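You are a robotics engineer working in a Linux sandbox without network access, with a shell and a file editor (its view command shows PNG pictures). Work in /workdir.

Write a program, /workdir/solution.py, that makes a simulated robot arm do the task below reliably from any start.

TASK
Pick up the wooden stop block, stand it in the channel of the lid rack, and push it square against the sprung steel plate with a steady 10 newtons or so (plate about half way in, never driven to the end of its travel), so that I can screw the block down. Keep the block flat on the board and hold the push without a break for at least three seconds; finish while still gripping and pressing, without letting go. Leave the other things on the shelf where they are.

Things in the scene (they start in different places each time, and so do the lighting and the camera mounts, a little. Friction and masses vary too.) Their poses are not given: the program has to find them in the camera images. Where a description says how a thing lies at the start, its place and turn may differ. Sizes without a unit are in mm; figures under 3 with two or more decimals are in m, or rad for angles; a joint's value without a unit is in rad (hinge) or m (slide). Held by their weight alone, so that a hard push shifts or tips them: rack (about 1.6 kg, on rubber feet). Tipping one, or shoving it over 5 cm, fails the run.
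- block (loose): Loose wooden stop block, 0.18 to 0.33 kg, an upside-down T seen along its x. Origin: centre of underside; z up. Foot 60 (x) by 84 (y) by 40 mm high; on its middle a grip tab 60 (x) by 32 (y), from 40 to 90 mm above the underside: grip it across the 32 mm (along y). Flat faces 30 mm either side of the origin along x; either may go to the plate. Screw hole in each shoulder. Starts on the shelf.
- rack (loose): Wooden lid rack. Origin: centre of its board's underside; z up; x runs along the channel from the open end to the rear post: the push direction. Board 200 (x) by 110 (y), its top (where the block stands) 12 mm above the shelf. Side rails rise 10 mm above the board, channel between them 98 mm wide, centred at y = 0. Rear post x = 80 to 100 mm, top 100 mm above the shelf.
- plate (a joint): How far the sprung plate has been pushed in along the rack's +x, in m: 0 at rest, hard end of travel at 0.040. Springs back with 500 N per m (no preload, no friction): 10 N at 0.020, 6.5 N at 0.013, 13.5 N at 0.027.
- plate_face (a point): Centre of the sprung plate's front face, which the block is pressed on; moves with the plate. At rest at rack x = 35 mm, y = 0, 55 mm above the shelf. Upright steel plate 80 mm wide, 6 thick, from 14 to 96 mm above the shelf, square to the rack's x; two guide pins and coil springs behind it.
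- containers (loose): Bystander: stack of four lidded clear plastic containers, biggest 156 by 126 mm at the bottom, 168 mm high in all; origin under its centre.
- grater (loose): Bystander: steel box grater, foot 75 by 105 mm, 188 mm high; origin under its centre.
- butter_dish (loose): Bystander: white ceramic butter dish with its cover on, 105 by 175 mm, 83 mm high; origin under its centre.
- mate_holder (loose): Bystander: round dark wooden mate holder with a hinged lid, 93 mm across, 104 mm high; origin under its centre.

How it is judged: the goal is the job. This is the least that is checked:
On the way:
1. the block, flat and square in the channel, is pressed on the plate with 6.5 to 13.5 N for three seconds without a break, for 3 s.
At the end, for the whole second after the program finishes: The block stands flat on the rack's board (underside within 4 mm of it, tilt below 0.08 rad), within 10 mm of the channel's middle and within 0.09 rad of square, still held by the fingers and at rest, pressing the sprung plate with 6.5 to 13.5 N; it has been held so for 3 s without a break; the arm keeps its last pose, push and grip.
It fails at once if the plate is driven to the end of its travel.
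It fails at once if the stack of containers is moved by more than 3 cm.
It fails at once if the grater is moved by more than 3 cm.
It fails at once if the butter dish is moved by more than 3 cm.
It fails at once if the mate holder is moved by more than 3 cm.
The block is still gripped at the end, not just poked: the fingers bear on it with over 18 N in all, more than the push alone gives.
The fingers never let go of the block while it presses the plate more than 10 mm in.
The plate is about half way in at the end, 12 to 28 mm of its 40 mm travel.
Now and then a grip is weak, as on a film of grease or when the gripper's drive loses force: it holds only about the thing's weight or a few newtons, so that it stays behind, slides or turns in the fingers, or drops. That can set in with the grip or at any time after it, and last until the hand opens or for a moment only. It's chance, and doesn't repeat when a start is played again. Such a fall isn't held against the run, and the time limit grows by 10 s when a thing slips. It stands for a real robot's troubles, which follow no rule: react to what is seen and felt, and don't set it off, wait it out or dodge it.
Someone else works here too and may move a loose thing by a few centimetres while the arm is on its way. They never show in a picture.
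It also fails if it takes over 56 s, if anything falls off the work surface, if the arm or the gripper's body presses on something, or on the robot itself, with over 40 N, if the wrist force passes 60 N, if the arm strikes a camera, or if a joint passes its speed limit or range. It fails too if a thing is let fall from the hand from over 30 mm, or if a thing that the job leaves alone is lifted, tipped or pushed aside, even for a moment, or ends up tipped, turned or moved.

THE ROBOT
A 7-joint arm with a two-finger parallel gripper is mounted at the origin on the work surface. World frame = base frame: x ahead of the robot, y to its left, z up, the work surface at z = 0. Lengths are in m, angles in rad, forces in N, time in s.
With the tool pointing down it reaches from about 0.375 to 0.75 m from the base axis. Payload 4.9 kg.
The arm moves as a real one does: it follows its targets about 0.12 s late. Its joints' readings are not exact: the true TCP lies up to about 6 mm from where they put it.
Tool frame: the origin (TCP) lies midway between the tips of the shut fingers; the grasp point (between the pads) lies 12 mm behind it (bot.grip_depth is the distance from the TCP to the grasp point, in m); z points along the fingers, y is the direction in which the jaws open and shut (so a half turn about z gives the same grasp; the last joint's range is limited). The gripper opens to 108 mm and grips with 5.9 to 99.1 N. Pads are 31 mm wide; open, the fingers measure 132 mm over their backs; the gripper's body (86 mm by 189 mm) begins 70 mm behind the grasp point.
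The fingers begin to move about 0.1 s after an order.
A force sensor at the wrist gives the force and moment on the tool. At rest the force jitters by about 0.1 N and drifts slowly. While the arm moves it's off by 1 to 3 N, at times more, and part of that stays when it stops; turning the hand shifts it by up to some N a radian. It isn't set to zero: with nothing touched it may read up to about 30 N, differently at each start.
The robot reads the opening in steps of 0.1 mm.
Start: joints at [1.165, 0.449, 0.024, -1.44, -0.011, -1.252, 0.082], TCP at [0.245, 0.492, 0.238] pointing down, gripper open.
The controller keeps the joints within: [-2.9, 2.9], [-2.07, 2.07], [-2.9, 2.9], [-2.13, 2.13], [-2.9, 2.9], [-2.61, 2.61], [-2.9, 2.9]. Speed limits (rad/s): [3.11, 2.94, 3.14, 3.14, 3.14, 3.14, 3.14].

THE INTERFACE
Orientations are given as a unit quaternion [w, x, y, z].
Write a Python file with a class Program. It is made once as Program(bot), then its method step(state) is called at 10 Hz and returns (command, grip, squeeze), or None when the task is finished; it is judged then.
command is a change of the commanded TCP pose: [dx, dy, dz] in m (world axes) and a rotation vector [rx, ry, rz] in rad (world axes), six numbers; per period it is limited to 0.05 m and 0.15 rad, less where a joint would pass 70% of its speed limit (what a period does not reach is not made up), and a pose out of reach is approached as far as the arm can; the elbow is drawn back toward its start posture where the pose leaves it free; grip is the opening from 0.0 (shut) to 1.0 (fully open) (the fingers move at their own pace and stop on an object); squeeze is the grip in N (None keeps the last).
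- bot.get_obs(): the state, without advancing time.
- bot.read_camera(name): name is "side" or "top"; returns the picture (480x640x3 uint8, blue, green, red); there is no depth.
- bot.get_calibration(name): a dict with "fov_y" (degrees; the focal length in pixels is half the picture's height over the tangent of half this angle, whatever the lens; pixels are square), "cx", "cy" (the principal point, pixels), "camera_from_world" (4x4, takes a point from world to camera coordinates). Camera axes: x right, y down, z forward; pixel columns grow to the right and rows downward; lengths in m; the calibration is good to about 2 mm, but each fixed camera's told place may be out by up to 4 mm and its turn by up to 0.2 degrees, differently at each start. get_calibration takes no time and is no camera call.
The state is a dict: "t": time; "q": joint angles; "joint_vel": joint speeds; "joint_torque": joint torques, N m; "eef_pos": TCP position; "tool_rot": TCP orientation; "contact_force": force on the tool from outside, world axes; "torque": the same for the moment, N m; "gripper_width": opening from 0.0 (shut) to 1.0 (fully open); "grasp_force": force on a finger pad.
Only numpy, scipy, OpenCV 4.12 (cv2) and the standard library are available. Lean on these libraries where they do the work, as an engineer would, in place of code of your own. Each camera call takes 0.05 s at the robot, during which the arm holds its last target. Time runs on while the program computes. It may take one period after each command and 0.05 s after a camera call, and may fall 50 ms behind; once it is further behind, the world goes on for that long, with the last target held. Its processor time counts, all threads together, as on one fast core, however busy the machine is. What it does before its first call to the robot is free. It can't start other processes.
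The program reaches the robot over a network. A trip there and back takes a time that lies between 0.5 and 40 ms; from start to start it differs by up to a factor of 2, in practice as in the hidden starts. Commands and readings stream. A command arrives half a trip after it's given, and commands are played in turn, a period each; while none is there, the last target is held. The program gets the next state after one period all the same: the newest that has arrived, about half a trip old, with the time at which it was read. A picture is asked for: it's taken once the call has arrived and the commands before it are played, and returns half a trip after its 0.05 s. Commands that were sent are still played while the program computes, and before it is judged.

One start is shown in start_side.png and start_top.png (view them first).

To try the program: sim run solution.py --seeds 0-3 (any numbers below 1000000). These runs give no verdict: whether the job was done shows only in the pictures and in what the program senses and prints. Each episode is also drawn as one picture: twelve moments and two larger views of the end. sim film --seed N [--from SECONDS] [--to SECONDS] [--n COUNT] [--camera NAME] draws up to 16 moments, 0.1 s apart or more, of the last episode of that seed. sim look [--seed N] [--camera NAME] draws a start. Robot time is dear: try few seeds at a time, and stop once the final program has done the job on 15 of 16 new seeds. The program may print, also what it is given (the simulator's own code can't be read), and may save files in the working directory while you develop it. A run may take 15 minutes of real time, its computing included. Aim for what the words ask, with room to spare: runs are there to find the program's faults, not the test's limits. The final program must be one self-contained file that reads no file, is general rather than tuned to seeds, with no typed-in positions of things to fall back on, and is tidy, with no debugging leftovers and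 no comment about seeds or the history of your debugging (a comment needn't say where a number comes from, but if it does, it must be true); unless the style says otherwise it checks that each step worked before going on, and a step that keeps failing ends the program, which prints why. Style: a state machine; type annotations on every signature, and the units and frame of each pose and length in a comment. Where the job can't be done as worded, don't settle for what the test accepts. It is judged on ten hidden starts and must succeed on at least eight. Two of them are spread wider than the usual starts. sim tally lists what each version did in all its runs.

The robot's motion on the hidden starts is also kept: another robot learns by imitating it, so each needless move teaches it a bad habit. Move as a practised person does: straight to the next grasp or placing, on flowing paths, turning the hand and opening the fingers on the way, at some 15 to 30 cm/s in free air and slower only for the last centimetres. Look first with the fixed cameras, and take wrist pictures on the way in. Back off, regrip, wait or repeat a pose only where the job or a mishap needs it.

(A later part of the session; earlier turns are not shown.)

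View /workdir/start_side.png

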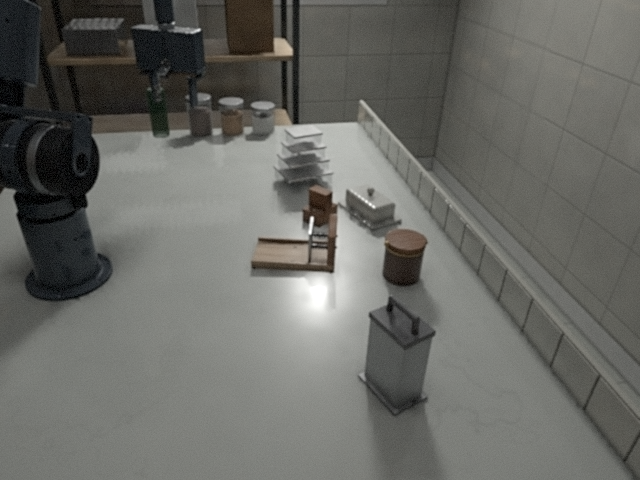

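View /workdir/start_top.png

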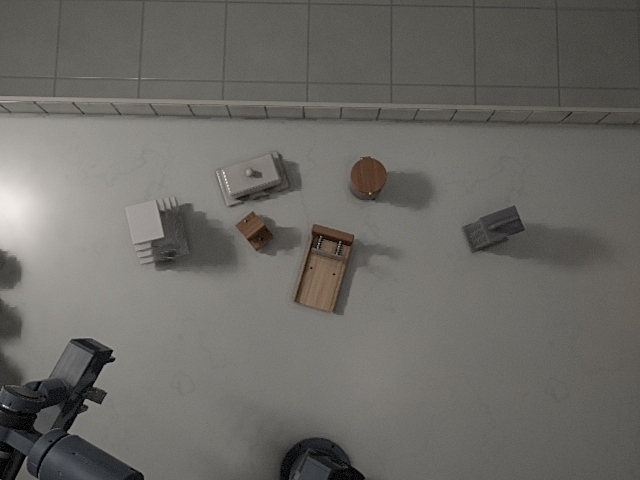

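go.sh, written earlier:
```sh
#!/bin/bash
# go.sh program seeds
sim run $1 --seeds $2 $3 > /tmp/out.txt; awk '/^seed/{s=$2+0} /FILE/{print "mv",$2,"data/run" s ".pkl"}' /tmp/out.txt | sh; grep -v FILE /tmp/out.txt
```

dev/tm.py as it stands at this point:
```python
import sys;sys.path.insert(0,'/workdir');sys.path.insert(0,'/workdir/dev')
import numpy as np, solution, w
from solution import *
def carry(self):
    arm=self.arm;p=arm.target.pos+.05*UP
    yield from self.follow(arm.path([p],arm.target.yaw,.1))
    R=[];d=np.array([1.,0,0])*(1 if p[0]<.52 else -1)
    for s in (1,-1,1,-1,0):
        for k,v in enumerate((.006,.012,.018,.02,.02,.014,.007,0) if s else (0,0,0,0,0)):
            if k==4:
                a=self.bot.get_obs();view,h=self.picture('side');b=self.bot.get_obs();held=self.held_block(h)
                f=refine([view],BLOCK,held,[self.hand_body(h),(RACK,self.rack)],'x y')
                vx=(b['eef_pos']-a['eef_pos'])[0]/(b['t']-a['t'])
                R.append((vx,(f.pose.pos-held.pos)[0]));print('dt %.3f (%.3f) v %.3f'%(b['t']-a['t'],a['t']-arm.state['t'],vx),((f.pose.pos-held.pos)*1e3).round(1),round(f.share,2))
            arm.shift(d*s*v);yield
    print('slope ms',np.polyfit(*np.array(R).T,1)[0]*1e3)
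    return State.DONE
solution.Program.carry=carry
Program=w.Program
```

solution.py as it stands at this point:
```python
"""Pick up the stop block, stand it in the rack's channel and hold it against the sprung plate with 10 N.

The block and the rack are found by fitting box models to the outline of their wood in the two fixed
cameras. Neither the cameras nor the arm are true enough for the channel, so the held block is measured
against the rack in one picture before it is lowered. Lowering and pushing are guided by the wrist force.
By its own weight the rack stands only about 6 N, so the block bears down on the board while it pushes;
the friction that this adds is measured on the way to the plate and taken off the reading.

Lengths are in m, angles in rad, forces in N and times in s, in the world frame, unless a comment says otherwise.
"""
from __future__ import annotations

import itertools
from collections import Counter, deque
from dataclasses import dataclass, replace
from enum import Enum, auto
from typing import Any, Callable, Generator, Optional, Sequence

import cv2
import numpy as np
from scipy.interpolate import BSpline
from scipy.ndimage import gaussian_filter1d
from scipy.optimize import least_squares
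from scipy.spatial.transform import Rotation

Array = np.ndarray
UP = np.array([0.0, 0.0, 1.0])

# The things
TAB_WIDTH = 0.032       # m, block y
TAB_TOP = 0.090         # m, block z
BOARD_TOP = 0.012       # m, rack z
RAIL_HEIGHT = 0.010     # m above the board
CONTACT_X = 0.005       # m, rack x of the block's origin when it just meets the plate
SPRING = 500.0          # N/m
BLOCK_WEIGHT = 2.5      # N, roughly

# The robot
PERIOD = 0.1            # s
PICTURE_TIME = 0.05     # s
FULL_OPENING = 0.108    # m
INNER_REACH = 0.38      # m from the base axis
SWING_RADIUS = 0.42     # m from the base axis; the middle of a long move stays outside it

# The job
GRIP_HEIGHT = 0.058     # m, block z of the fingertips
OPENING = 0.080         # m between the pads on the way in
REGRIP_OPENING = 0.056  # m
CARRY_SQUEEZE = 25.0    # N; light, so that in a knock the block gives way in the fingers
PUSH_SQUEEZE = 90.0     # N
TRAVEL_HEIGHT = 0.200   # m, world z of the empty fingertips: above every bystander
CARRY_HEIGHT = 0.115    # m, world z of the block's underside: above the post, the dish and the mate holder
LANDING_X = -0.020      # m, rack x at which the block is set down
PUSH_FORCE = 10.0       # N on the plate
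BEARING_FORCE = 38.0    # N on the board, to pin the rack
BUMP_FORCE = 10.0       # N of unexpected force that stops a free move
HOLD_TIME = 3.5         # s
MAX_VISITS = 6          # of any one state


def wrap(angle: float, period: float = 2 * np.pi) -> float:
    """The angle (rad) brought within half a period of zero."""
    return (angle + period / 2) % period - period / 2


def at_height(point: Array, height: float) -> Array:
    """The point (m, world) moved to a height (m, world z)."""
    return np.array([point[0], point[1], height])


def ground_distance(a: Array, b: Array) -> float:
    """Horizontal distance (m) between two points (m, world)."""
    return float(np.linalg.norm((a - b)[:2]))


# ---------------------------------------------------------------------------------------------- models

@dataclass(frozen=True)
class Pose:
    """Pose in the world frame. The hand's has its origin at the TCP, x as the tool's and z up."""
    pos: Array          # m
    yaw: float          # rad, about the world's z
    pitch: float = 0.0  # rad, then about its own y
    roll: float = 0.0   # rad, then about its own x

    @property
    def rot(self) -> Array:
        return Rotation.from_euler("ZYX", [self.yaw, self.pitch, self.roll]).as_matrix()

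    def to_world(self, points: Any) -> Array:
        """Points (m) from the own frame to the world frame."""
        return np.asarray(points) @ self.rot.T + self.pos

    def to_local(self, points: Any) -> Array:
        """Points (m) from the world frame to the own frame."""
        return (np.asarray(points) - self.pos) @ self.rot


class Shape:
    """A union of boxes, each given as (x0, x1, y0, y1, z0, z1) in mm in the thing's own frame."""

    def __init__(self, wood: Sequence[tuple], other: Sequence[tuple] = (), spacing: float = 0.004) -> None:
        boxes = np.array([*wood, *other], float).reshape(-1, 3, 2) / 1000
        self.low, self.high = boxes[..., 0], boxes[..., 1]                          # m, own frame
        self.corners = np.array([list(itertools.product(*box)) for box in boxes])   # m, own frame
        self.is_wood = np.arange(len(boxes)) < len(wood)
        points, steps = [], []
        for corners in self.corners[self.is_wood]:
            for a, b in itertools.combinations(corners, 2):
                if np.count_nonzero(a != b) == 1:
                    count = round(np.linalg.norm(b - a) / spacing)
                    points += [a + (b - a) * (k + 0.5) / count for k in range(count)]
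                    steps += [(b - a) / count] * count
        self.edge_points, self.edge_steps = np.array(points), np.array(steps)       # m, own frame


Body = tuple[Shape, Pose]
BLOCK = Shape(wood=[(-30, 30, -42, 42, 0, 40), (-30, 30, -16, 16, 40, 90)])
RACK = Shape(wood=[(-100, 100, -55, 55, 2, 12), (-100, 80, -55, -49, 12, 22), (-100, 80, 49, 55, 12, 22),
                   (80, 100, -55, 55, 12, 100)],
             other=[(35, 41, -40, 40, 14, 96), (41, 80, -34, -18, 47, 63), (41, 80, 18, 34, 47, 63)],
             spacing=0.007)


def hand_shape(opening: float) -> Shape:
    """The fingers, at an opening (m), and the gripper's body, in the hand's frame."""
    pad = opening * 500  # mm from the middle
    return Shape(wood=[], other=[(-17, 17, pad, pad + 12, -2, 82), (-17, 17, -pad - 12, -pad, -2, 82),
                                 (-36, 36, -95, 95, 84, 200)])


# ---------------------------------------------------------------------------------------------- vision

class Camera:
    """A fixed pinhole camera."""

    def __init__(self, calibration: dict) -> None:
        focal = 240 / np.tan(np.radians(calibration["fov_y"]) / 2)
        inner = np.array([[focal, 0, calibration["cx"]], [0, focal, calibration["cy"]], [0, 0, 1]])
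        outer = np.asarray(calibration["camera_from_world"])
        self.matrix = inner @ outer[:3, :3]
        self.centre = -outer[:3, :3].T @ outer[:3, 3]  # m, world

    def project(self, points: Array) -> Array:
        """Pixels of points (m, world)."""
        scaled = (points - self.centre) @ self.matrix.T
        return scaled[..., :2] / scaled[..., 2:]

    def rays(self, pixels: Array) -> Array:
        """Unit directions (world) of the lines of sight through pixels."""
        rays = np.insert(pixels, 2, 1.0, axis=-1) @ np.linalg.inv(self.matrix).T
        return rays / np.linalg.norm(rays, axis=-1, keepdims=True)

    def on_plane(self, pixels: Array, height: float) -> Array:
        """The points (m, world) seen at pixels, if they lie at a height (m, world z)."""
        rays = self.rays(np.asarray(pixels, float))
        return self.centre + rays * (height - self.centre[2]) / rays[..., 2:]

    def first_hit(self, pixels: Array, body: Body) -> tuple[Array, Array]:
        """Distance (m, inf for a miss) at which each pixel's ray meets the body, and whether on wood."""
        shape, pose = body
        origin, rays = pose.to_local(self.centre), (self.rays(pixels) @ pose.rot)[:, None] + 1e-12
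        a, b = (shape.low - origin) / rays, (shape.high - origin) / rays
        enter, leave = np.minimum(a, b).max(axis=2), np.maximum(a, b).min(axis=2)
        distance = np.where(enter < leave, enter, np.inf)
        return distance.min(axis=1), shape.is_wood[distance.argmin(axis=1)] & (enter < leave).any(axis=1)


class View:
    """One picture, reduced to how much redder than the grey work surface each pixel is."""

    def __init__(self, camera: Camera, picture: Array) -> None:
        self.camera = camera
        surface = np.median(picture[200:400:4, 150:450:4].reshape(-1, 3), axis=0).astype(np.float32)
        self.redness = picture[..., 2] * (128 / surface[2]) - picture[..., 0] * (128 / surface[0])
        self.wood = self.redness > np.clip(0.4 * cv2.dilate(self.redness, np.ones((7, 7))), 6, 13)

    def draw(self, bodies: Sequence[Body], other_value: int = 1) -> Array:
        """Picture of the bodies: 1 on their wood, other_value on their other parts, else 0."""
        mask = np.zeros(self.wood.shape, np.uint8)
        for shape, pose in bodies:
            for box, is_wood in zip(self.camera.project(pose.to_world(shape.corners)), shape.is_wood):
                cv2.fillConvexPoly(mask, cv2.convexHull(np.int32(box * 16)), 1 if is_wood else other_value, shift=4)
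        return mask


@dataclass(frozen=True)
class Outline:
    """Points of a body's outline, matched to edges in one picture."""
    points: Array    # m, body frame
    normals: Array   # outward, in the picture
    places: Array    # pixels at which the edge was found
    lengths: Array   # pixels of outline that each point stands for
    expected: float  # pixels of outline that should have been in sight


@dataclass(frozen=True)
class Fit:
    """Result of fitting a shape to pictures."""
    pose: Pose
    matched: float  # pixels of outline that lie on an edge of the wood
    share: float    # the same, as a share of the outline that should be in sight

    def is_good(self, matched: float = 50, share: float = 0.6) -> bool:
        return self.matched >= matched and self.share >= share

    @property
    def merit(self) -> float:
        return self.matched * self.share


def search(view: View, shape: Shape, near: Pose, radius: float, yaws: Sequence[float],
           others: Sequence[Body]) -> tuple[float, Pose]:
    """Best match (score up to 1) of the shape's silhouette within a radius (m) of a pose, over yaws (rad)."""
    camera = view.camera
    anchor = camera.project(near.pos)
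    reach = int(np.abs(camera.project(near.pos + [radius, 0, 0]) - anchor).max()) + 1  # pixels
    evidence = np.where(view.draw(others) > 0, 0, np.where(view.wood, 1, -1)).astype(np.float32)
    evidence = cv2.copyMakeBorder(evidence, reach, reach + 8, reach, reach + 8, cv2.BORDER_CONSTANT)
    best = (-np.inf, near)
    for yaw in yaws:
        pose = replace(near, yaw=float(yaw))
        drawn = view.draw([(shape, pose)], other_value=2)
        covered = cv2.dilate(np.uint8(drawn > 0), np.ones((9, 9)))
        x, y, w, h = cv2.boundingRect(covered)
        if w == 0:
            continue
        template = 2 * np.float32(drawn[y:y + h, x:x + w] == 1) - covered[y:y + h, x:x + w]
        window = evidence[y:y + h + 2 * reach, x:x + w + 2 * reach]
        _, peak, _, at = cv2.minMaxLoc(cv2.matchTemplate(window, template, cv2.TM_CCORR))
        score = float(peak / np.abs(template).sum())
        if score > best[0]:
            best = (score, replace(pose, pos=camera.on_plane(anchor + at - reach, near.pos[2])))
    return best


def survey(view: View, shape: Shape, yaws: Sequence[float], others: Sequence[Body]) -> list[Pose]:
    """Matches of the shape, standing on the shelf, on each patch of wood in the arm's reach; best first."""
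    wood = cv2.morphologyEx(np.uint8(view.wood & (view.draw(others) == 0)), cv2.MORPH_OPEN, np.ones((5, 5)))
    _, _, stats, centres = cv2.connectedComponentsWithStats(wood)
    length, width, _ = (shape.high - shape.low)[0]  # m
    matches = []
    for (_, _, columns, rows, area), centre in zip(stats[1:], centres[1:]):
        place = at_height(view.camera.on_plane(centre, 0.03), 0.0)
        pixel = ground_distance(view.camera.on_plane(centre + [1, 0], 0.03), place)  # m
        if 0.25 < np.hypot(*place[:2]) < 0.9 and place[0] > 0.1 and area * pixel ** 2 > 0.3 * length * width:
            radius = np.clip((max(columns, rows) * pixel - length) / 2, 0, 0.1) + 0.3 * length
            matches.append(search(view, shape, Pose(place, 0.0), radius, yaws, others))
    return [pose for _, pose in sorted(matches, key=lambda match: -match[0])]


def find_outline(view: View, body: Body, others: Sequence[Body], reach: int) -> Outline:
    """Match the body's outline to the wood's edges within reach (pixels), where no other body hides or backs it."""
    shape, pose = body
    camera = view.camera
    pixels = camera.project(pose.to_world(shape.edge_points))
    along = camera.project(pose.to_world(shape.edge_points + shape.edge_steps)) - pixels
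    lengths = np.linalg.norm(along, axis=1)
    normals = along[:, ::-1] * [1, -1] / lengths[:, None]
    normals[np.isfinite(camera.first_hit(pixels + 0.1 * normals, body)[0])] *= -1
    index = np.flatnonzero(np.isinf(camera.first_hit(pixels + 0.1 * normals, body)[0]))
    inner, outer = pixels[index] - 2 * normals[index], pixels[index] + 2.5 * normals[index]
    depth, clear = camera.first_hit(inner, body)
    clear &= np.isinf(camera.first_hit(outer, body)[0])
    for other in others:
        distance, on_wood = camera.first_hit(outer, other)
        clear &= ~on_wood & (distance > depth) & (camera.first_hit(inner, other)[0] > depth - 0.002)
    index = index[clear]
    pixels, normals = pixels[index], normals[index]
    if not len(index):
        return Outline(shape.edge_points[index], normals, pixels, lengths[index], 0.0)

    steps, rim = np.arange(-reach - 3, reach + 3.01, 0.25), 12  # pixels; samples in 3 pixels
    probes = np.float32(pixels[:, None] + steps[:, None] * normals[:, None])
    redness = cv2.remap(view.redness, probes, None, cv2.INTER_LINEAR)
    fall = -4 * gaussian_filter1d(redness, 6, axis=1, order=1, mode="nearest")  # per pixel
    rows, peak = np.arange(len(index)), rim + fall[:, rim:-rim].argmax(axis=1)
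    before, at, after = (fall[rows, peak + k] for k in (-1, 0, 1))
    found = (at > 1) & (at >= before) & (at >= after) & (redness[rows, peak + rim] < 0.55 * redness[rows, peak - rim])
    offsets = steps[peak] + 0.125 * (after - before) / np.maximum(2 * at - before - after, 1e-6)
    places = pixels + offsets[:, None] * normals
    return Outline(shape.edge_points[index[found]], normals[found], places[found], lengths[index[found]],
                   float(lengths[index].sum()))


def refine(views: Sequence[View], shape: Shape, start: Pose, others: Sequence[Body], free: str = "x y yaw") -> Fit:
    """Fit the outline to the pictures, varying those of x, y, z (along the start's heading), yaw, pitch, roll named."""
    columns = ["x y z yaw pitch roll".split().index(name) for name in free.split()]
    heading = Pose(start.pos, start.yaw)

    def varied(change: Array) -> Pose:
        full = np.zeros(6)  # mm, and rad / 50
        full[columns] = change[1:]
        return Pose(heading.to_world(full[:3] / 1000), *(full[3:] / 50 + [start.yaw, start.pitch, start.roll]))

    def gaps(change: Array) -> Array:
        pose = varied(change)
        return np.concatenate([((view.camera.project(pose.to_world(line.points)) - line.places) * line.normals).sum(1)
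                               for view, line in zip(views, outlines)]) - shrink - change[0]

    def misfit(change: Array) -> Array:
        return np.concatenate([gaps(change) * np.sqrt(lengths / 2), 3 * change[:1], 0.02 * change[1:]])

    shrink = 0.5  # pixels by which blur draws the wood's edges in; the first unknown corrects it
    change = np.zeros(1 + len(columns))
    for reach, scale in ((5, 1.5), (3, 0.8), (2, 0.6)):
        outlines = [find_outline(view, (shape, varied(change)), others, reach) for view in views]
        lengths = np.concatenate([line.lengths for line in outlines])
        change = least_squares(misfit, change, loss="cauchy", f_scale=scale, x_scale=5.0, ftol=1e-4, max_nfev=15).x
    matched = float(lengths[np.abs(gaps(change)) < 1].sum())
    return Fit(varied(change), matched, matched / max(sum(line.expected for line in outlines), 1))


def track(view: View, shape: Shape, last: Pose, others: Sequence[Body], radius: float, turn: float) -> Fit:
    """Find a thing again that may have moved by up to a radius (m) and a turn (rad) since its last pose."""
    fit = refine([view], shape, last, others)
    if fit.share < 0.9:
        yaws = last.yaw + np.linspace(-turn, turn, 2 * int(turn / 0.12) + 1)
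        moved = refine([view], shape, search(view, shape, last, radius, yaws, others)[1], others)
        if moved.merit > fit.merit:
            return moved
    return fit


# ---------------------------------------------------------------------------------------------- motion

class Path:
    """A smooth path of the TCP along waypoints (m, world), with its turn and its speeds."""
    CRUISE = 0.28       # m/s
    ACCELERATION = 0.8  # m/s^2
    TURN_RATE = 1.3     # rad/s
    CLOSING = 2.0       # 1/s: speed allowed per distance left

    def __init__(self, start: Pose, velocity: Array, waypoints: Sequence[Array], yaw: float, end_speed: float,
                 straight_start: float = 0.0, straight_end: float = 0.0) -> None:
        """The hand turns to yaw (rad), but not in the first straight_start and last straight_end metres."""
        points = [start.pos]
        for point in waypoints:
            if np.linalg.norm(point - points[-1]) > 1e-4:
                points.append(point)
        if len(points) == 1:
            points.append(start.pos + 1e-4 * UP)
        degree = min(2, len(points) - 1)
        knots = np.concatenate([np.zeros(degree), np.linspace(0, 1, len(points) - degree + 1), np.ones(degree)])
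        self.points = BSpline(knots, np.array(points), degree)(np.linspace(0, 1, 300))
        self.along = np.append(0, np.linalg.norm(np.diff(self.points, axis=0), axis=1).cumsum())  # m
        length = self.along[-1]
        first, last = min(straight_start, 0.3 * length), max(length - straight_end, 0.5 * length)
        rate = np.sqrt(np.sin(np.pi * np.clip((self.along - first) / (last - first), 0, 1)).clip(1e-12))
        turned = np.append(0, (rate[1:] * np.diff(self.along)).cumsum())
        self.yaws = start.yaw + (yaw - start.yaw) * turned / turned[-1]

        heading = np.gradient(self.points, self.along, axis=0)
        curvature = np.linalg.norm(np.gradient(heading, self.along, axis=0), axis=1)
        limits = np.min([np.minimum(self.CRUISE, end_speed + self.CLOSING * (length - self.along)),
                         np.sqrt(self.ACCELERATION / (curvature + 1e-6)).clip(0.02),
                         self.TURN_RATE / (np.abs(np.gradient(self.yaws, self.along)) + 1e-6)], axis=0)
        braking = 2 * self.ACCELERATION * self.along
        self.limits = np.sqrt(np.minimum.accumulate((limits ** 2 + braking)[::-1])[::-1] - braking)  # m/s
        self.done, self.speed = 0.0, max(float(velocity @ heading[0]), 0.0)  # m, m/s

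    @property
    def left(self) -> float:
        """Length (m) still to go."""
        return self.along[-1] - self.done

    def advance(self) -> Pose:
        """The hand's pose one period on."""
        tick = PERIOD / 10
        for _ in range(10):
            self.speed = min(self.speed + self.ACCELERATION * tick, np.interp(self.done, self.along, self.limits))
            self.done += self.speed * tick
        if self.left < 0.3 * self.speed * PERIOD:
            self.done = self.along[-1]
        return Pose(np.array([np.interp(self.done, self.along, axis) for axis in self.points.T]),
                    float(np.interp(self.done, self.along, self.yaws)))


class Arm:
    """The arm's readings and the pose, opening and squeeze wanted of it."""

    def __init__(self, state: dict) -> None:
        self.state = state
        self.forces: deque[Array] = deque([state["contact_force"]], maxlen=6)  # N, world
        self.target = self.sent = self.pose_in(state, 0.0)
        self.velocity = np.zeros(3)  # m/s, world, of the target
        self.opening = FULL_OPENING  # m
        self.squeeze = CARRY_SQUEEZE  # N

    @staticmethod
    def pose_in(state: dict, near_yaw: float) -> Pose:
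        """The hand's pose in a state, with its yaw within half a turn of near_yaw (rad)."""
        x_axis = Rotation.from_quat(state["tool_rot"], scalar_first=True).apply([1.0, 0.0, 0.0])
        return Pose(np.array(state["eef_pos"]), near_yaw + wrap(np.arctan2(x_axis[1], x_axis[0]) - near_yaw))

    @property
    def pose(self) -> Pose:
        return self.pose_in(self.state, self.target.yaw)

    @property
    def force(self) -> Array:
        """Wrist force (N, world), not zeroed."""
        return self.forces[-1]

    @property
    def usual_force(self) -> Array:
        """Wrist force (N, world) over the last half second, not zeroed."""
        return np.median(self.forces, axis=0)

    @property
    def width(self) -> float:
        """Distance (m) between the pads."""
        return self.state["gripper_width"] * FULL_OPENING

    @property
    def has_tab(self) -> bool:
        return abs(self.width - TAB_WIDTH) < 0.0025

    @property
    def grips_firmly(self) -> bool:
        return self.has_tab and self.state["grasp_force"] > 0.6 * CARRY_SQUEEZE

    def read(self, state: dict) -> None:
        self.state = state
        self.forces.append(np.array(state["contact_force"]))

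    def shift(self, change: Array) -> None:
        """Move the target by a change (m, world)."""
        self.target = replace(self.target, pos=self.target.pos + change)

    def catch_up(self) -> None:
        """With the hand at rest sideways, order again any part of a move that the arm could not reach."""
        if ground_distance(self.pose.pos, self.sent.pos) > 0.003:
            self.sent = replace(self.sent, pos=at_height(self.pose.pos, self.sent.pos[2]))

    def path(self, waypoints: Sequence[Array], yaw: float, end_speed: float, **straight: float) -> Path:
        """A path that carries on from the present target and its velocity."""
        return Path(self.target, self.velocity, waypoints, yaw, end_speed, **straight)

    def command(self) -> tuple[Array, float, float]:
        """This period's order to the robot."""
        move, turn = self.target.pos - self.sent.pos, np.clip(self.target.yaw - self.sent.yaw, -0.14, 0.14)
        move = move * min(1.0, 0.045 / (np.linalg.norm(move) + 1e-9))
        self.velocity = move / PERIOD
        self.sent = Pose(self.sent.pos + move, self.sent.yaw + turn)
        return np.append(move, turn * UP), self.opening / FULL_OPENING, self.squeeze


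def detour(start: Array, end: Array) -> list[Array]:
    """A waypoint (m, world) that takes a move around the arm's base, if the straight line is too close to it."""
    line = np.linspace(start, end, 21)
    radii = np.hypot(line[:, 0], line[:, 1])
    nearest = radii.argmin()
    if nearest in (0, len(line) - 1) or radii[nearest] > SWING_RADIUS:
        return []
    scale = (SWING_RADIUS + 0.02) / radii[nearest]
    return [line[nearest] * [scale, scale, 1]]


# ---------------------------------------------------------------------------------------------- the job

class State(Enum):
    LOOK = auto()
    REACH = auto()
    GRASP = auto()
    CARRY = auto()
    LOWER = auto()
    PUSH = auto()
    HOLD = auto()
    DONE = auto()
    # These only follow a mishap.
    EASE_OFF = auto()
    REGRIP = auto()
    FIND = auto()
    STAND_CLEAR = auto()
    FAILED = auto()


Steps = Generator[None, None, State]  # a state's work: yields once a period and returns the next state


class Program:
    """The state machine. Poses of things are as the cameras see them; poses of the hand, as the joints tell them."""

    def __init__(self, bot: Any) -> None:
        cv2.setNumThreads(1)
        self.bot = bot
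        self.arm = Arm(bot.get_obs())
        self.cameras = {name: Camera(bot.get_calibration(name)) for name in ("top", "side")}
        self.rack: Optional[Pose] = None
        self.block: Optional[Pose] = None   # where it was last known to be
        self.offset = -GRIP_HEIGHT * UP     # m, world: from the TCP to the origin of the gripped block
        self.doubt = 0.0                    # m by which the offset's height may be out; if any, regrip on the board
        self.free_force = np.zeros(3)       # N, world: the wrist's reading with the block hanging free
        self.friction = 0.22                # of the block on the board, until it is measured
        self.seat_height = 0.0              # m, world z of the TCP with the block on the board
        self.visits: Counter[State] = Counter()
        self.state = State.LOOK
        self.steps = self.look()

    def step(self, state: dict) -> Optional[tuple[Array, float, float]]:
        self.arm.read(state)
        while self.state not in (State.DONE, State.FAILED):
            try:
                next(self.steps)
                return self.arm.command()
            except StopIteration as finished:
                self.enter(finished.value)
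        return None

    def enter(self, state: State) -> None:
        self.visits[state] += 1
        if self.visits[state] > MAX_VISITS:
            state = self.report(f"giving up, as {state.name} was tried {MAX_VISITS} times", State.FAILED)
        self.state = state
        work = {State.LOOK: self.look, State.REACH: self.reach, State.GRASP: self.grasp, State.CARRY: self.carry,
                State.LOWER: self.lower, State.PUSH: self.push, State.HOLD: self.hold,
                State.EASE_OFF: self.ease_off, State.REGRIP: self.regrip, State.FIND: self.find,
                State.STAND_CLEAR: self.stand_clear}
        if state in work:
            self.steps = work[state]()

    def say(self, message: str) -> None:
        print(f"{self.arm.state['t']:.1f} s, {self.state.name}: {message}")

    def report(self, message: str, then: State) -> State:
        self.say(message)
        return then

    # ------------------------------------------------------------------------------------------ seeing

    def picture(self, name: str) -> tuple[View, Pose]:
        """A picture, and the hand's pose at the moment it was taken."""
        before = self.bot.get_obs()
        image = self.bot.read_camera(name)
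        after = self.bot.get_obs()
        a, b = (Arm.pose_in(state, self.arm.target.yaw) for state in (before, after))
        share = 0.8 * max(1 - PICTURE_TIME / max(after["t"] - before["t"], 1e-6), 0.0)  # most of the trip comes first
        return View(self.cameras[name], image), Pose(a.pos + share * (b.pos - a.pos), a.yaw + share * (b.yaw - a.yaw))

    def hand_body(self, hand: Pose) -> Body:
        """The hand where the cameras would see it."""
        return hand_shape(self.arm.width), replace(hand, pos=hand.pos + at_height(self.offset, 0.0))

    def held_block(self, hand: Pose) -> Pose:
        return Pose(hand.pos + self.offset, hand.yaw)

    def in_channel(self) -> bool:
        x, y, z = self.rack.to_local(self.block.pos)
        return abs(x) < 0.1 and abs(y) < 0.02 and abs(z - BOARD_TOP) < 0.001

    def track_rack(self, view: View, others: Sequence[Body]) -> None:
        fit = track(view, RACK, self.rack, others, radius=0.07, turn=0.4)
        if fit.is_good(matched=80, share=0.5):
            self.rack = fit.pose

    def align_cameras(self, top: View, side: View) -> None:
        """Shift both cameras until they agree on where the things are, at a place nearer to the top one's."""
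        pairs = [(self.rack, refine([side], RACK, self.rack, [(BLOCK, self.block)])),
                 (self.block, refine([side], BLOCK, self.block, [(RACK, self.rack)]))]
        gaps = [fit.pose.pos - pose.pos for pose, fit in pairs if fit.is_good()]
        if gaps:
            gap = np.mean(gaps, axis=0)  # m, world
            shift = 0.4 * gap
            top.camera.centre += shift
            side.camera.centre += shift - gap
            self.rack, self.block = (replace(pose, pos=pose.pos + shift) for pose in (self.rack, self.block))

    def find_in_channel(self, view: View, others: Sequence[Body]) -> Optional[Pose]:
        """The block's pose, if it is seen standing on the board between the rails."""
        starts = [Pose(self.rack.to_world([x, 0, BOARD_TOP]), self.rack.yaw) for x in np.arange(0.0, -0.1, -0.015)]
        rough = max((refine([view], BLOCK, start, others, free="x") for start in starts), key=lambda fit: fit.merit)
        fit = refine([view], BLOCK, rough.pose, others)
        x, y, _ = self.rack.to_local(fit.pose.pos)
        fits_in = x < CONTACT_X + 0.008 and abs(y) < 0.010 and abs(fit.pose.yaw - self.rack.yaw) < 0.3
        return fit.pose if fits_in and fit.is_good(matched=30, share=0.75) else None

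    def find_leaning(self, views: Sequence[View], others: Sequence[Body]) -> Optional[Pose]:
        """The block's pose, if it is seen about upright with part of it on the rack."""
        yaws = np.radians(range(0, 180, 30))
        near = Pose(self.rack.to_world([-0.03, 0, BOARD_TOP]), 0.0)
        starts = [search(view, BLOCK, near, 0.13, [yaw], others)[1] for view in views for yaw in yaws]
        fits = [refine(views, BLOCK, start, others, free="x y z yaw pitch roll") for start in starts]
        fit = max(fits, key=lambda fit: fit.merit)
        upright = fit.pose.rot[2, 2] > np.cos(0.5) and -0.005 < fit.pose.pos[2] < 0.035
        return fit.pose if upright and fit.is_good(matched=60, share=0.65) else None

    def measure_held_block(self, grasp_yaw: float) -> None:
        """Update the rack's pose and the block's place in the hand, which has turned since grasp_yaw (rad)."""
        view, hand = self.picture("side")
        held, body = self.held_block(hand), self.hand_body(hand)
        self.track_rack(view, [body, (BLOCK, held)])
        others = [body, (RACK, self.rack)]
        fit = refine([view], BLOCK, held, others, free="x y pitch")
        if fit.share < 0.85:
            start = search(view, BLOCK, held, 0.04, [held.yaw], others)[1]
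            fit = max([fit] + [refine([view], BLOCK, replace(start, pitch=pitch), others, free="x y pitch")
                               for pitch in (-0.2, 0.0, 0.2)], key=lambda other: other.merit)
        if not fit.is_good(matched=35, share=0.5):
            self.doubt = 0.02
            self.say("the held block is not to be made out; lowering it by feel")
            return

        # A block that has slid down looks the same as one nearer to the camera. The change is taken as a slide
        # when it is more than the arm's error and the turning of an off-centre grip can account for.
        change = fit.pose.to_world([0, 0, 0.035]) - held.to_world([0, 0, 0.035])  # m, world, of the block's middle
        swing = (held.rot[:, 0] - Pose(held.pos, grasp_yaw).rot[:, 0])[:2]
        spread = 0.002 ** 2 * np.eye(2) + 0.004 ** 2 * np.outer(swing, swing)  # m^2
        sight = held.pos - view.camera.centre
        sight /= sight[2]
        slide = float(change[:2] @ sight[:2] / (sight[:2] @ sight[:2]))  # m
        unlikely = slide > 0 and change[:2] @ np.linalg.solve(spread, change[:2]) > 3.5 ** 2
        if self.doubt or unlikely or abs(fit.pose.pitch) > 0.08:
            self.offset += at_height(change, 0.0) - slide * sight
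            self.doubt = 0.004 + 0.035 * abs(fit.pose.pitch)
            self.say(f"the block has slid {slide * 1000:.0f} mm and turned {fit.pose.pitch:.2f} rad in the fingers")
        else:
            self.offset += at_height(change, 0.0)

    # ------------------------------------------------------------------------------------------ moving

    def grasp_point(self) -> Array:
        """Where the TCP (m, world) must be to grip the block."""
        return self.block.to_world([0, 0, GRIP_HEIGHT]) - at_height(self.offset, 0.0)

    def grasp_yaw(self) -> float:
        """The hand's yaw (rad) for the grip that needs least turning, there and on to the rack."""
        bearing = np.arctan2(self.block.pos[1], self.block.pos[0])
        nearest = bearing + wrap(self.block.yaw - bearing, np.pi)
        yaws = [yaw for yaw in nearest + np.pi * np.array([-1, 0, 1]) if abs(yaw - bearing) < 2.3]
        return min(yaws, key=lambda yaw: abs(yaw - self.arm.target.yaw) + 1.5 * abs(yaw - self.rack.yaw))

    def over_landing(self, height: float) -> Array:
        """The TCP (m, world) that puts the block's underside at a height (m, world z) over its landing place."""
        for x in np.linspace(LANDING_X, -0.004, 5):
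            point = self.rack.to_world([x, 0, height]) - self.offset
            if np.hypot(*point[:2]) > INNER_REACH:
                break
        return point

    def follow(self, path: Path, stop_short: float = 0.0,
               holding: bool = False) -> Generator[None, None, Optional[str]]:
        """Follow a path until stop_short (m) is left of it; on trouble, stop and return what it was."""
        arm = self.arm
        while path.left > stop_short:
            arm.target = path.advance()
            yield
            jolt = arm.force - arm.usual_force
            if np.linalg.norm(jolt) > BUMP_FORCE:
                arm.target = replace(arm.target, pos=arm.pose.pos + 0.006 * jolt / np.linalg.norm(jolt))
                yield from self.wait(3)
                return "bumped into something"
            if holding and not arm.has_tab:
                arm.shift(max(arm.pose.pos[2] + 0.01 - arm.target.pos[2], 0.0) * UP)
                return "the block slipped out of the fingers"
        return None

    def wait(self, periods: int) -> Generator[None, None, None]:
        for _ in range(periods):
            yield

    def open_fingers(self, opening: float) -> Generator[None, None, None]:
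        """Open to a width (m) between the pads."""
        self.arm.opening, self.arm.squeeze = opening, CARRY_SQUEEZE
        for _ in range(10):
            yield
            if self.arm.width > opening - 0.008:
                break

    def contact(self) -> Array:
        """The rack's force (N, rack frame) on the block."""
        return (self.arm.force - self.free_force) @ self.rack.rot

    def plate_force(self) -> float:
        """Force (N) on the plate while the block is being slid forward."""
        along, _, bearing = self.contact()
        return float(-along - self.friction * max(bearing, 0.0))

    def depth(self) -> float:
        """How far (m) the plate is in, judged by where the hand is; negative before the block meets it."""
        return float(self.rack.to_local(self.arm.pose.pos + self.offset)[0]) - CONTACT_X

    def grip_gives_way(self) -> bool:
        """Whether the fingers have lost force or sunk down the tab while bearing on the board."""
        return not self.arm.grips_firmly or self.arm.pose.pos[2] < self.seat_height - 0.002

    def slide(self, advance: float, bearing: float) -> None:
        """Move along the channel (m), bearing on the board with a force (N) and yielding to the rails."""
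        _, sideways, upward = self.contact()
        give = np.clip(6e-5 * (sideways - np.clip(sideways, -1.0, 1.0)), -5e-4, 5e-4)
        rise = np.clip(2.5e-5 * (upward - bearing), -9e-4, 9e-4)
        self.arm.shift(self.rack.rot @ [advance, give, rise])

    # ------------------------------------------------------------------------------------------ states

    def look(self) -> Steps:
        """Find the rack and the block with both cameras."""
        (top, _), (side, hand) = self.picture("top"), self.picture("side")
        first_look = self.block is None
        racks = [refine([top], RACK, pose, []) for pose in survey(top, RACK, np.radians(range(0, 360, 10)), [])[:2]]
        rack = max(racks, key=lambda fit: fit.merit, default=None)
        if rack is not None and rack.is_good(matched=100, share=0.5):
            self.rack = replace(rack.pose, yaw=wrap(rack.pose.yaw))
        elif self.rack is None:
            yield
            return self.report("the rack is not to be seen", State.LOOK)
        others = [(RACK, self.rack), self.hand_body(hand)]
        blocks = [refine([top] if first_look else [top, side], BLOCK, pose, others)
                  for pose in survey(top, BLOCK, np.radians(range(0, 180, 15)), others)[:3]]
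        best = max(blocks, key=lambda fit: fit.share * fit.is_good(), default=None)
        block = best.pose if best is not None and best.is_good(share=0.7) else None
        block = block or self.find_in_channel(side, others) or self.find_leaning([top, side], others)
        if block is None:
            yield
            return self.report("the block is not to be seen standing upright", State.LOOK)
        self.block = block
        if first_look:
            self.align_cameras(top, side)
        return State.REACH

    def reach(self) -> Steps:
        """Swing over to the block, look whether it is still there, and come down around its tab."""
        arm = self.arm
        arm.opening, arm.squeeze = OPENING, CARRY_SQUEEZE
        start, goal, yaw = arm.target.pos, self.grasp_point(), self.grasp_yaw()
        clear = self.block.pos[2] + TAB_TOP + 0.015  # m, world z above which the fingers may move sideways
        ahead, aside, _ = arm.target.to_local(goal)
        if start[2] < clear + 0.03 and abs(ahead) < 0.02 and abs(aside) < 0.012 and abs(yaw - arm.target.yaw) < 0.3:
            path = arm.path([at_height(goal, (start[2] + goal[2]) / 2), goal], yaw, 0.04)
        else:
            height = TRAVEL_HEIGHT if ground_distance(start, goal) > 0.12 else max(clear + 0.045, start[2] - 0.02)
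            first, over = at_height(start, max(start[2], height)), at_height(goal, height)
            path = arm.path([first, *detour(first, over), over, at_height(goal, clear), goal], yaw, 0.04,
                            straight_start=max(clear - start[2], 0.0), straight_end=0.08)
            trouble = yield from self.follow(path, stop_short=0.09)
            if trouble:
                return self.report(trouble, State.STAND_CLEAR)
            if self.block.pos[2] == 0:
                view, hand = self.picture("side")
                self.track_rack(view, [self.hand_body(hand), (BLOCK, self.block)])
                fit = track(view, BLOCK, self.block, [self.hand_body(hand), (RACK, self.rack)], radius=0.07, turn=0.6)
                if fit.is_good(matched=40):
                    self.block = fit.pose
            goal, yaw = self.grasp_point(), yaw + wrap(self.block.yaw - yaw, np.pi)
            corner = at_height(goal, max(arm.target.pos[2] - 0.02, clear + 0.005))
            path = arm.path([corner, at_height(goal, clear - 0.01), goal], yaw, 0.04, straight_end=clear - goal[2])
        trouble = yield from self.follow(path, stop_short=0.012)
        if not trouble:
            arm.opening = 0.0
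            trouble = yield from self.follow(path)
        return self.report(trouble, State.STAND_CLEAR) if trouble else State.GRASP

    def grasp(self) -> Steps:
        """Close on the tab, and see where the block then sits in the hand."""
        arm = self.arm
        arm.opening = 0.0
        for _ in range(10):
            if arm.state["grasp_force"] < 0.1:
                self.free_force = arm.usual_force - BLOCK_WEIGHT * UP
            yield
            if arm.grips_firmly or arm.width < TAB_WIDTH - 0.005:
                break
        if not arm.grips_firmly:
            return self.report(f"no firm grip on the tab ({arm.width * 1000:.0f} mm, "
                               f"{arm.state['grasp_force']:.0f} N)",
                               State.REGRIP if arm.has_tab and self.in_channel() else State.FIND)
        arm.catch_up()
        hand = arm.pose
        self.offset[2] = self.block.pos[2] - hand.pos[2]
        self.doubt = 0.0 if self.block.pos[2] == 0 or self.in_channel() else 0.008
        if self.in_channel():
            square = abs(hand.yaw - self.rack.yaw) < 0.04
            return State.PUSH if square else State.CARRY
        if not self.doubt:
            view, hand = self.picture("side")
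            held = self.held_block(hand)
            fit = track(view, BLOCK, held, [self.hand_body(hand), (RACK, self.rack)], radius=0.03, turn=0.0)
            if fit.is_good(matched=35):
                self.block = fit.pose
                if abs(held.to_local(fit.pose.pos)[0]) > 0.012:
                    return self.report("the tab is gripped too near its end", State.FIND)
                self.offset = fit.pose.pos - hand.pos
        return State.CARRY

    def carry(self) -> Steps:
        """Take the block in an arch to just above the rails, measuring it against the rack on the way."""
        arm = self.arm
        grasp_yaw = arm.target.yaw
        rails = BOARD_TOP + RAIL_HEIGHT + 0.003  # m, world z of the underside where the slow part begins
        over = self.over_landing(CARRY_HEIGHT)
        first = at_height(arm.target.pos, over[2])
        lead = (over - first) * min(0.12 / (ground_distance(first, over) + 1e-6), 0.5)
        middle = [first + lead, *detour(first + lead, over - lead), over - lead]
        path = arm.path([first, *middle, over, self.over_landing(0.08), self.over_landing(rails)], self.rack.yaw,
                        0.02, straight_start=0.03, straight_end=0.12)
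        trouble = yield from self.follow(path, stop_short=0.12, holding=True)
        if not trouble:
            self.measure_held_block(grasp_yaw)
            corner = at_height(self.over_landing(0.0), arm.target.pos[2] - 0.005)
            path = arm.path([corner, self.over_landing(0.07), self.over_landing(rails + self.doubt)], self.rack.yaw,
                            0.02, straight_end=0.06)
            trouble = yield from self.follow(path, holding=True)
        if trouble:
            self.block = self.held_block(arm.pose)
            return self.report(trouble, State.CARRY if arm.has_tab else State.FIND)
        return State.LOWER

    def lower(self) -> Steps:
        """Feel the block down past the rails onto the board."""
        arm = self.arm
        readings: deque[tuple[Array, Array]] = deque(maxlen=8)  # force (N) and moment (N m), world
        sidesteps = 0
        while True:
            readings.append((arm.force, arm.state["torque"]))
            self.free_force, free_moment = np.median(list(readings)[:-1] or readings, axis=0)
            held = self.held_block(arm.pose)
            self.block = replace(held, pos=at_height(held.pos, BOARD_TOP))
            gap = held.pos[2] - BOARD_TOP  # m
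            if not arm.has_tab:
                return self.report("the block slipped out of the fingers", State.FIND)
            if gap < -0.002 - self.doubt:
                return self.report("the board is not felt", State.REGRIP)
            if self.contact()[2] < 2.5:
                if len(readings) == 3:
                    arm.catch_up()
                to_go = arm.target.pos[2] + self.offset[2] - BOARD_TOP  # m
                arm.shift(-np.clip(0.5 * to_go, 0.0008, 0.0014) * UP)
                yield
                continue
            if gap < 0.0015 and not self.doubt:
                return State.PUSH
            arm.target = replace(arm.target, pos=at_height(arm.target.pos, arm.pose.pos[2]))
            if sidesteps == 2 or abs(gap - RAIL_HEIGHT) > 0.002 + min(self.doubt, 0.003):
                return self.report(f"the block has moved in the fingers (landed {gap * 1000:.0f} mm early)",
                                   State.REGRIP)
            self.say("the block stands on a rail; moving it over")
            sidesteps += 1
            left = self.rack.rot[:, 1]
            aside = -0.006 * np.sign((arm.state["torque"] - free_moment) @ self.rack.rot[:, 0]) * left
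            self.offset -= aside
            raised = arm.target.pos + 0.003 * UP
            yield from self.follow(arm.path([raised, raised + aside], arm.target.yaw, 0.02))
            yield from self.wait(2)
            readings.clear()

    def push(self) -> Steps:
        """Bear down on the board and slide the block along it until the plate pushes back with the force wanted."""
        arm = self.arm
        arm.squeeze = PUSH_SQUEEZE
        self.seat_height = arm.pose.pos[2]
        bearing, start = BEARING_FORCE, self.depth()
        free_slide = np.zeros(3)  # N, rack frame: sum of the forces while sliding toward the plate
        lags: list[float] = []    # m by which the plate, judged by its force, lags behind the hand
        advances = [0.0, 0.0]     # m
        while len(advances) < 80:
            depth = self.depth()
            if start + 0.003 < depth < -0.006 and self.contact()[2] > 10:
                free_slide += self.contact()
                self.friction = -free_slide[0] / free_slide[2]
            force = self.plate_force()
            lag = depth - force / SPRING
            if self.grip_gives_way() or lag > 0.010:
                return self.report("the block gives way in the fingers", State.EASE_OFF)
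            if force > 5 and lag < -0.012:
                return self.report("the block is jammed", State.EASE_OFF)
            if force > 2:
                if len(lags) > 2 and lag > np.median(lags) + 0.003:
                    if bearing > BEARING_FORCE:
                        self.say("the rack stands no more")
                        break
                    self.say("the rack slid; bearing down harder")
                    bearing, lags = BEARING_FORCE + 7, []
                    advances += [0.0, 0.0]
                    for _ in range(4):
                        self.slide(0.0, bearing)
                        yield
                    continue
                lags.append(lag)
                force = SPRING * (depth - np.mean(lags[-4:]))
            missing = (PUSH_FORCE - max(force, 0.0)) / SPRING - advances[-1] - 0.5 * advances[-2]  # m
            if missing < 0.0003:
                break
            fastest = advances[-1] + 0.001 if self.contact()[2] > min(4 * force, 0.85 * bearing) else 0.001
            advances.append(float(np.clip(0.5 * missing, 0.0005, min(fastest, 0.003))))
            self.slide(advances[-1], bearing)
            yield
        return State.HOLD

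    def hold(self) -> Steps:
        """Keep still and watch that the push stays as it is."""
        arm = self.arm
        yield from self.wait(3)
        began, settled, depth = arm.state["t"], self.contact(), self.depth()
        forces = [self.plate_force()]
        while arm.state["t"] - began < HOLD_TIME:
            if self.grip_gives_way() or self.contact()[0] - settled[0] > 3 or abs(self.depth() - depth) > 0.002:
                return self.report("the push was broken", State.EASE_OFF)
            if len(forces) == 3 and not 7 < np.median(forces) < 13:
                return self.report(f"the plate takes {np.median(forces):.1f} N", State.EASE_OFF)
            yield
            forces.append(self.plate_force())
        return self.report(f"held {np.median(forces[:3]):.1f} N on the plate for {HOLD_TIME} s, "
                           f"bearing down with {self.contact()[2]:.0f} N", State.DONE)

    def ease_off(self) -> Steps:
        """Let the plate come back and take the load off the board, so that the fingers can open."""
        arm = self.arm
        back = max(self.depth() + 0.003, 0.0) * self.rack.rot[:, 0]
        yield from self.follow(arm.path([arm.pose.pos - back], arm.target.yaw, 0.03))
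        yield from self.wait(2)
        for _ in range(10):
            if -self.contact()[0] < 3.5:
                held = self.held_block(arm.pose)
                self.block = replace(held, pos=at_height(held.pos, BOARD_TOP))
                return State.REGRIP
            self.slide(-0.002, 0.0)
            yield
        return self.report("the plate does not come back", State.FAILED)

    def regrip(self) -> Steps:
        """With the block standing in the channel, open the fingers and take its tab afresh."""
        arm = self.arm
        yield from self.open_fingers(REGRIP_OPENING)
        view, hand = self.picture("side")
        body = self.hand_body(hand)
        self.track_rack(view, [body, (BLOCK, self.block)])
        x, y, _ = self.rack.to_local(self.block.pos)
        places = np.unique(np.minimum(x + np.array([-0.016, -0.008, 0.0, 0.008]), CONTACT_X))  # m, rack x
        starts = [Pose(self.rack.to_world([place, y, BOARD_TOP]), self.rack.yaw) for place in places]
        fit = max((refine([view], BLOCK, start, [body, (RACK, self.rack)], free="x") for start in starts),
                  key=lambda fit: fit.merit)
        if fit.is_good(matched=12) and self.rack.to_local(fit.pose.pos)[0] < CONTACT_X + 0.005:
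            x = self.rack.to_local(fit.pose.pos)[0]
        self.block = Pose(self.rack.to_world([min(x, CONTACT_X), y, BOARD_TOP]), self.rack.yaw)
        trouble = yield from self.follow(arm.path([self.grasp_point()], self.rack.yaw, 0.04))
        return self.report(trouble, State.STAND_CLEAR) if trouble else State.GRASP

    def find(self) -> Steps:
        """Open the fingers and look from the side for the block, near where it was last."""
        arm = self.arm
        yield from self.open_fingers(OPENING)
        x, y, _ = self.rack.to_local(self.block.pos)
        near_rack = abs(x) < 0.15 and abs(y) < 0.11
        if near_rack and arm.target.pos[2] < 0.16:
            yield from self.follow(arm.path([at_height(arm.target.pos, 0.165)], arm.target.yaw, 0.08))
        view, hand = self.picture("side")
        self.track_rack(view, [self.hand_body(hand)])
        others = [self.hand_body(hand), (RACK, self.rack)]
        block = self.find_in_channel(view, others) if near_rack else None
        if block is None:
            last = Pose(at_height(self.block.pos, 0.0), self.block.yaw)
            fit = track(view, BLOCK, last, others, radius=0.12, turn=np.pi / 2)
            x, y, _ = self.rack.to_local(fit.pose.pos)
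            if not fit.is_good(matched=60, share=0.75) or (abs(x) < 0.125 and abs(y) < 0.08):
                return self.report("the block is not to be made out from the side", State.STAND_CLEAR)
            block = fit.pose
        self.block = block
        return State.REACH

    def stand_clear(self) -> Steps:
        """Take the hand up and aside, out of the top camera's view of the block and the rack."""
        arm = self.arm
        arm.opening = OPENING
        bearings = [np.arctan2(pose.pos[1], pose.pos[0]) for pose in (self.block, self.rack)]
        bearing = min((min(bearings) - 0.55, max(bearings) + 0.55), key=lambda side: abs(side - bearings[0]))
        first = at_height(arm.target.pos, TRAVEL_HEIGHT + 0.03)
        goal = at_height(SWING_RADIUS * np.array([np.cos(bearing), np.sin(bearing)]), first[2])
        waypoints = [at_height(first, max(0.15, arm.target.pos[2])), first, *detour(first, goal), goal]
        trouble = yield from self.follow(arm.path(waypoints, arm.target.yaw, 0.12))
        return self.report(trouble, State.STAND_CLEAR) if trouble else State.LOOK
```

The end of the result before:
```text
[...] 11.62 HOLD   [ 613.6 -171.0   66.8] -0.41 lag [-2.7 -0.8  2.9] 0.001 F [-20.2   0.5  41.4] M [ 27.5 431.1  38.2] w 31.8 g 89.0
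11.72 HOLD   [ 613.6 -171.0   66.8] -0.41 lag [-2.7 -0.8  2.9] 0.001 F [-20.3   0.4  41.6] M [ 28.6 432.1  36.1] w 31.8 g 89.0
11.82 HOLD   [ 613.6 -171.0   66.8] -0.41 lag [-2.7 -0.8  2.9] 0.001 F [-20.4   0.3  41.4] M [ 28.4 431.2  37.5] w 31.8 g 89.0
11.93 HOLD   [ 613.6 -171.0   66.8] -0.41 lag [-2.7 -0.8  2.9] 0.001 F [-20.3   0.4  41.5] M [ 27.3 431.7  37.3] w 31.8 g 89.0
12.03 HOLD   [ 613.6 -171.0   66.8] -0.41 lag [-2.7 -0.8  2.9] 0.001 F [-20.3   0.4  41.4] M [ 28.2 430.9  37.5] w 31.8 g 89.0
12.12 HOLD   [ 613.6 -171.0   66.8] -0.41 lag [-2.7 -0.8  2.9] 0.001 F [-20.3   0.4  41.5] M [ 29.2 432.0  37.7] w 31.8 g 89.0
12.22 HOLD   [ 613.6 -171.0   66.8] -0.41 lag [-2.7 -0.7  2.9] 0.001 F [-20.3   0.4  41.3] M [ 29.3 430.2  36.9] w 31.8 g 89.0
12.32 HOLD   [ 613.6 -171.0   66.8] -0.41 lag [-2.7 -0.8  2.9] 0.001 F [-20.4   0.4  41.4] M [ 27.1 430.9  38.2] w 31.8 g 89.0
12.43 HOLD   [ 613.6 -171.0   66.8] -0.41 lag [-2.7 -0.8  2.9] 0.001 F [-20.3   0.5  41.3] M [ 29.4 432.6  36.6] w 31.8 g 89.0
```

```bash
cd /workdir; python3 - <<'E'
s=open('solution.py').read()
s=s.replace("BEARING_FORCE = 38.0    # N on the board, to pin the rack","BEARING_FORCE = 37.0    # N on the board, to pin the rack\nEXTRA_BEARING = 5.0     # N more if the rack slides all the same")
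s=s.replace("        self.seat_height = 0.0 ","        self.bearing = BEARING_FORCE        # N\n        self.seat_height = 0.0 ")
s=s.replace("bearing, start = BEARING_FORCE, self.depth()","start = self.depth()")
s=s.replace("if bearing > BEARING_FORCE:","if self.bearing > BEARING_FORCE:").replace("bearing, lags = BEARING_FORCE + 7, []","self.bearing, lags = BEARING_FORCE + EXTRA_BEARING, []")
s=s.replace("self.slide(0.0, bearing)","self.slide(0.0, self.bearing)").replace("0.85 * bearing","0.85 * self.bearing").replace("self.slide(advances[-1], bearing)","self.slide(advances[-1], self.bearing)")
s=s.replace('''        yield from self.wait(3)
        began, settled''','''        yield from self.wait(2)
        began, settled''')
s=s.replace('''            yield
            forces.append(self.plate_force())''','''            if abs(self.contact()[2] - self.bearing - 1) > 2:
                self.slide(0.0, self.bearing + 1)
            yield
            forces.append(self.plate_force())''')
open('solution.py','w').write(s)
E
cat > dev/pr.py <<'E'
import sys;sys.path.insert(0,'/workdir');sys.path.insert(0,'/workdir/dev')
import numpy as np, solution, w
from solution import *
def push(self):
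    arm=self.arm;R=self.rack.rot;arm.target=replace(arm.target,pos=arm.pose.pos+.002*UP);p0=arm.target.pos
    yield from self.wait(3)
    r=[]
    for s in (1,-1):
        while -s*self.contact()[1]<1.6 and abs((arm.target.pos-p0)@R[:,1])<.02:
            arm.shift(s*.0008*R[:,1]);yield
        r.append((arm.pose.pos-p0)@R[:,1]*1e3)
        if s>0:
            arm.shift(-.006*R[:,1]);yield;yield;arm.shift(-.004*R[:,1]);yield;yield
    print('   gaps %.1f %.1f  -> block is off by %.1f; rack y %.2f yaw %.2f'%(*r,-sum(r)/2,self.rack.pos[1],self.rack.yaw))
    return State.DONE
solution.Program.push=push
Program=w.Program
E
dev/go.sh dev/pr.py 0-11 | grep -v 'drawn\|printed\|END' | sed 's/peaks (.*limit)//'
```

```text
seed 0: ran (12.58 s, 0.32 s of it while the program computed)
  : {'wrist_N': 8.59, 'joint_speed': 0.28}
       gaps 7.8 -5.8  -> block is off by -1.0; rack y -0.24 yaw -0.49
       0.0 REACH > 3.3 GRASP > 3.7 CARRY[  2.  -0. -58.] > 7.2 LOWER[  3.  -4. -58.] > 8.3 PUSH > 11.1 DONE
seed 1: ran (13.36 s, 0.17 s of it while the program computed)
  : {'wrist_N': 10.91, 'joint_speed': 0.21}
       gaps 10.6 -2.9  -> block is off by -3.9; rack y 0.23 yaw 0.44
       0.0 REACH > 4.3 GRASP > 4.7 CARRY[  1.  -1. -57.] > 7.9 LOWER[  2.   6. -57.] > 9.0 PUSH > 12.0 DONE
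seed 2: ran (12.55 s, 0.18 s of it while the program computed)
  : {'wrist_N': 20.2, 'joint_speed': 0.18}; upsets: ['block was moved 19 mm at 1.6 s']
       gaps 10.8 -2.6  -> block is off by -4.1; rack y -0.15 yaw -0.41
       0.0 REACH > 2.8 GRASP > 3.2 CARRY[  1.  -2. -58.] > 6.7 LOWER[ -0.   6. -58.] > 7.9 PUSH > 11.1 DONE
seed 3: ran (14.58 s, 0.23 s of it while the program computed)
  : {'wrist_N': 14.13, 'joint_speed': 0.2}; upsets: ['block was moved 25 mm at 2.7 s']
       gaps 13.0 -0.9  -> block is off by -6.1; rack y 0.26 yaw 0.08
       0.0 REACH > 4.5 GRASP > 4.9 CARRY[  1.  -4. -57.] > 8.6 LOWER[  2.   0. -57.] > 9.8 PUSH > 13.2 DONE
seed 4: ran (12.26 s, 0.17 s of it while the program computed)
  : {'wrist_N': 17.98, 'joint_speed': 0.19}
       gaps 8.0 -6.0  -> block is off by -1.0; rack y -0.24 yaw -0.42
       0.0 REACH > 3.1 GRASP > 3.5 CARRY[  1.  -1. -58.] > 6.9 LOWER[ -0.  -1. -58.] > 8.1 PUSH > 10.9 DONE
seed 5: ran (14.15 s, 0.17 s of it while the program computed)
  : {'wrist_N': 20.99, 'joint_speed': 0.2}
       gaps 13.1 -1.0  -> block is off by -6.0; rack y 0.09 yaw -0.21
       0.0 REACH > 4.6 GRASP > 5.0 CARRY[  1.   1. -57.] > 8.3 LOWER[  0.   7. -57.] > 9.4 PUSH > 12.8 DONE
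seed 6: ran (12.07 s, 0.17 s of it while the program computed)
  : {'wrist_N': 6.65, 'joint_speed': 0.4}
       gaps 8.0 -5.3  -> block is off by -1.3; rack y -0.18 yaw -0.13
       0.0 REACH > 3.3 GRASP > 3.7 CARRY[  4.   4. -58.] > 6.9 LOWER[  3.   1. -58.] > 8.0 PUSH > 10.7 DONE
seed 7: ran (13.77 s, 0.29 s of it while the program computed)
  : {'wrist_N': 30.91, 'joint_speed': 0.2}
    6.1 s, CARRY: the block has slid -2 mm and turned -0.01 rad in the fingers
    8.7 s, LOWER: the block has moved in the fingers (landed 2 mm early)
       gaps 7.1 -6.7  -> block is off by -0.2; rack y 0.17 yaw -0.26
       0.0 REACH > 4.0 GRASP > 4.4 CARRY[ -0.  -0. -58.] > 7.4 LOWER[ -3.   0. -56.] > 8.7 REGRIP > 9.3 GRASP > 9.7 PUSH > 12.4 DONE
seed 8: ran (12.16 s, 0.17 s of it while the program computed)
  : {'wrist_N': 21.73, 'joint_speed': 0.35}; upsets: ['block was moved 16 mm at 2.2 s']
       gaps 9.2 -4.5  -> block is off by -2.3; rack y -0.16 yaw 0.28
       0.0 REACH > 3.4 GRASP > 3.8 CARRY[  1.   1. -58.] > 6.9 LOWER[  7.  -2. -58.] > 8.0 PUSH > 10.8 DONE
seed 9: ran (14.32 s, 0.17 s of it while the program computed)
  : {'wrist_N': 12.19, 'joint_speed': 0.35}; upsets: ['block was moved 22 mm at 3.2 s']
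       gaps 10.9 -2.5  -> block is off by -4.2; rack y 0.28 yaw 0.27
       0.0 REACH > 4.4 GRASP > 4.8 CARRY[  3.  -1. -58.] > 8.5 LOWER[  2.   6. -58.] > 9.7 PUSH > 12.9 DONE
seed 10: ran (12.11 s, 0.25 s of it while the program computed)
  : {'wrist_N': 19.71, 'joint_speed': 0.22}
       gaps 5.0 -8.8  -> block is off by 1.9; rack y -0.28 yaw -0.35
       0.0 REACH > 2.9 GRASP > 3.3 CARRY[ -2.  -0. -58.] > 7.1 LOWER[ -8.   2. -58.] > 8.3 PUSH > 10.7 DONE
seed 11: ran (12.62 s, 0.23 s of it while the program computed)
  : {'wrist_N': 15.37, 'joint_speed': 0.19}
       gaps 11.7 -2.2  -> block is off by -4.8; rack y -0.19 yaw -0.47
       0.0 REACH > 3.2 GRASP > 3.6 CARRY[  0.   7. -58.] > 6.7 LOWER[  1.   4. -58.] > 7.9 PUSH > 11.2 DONE
12 run
```

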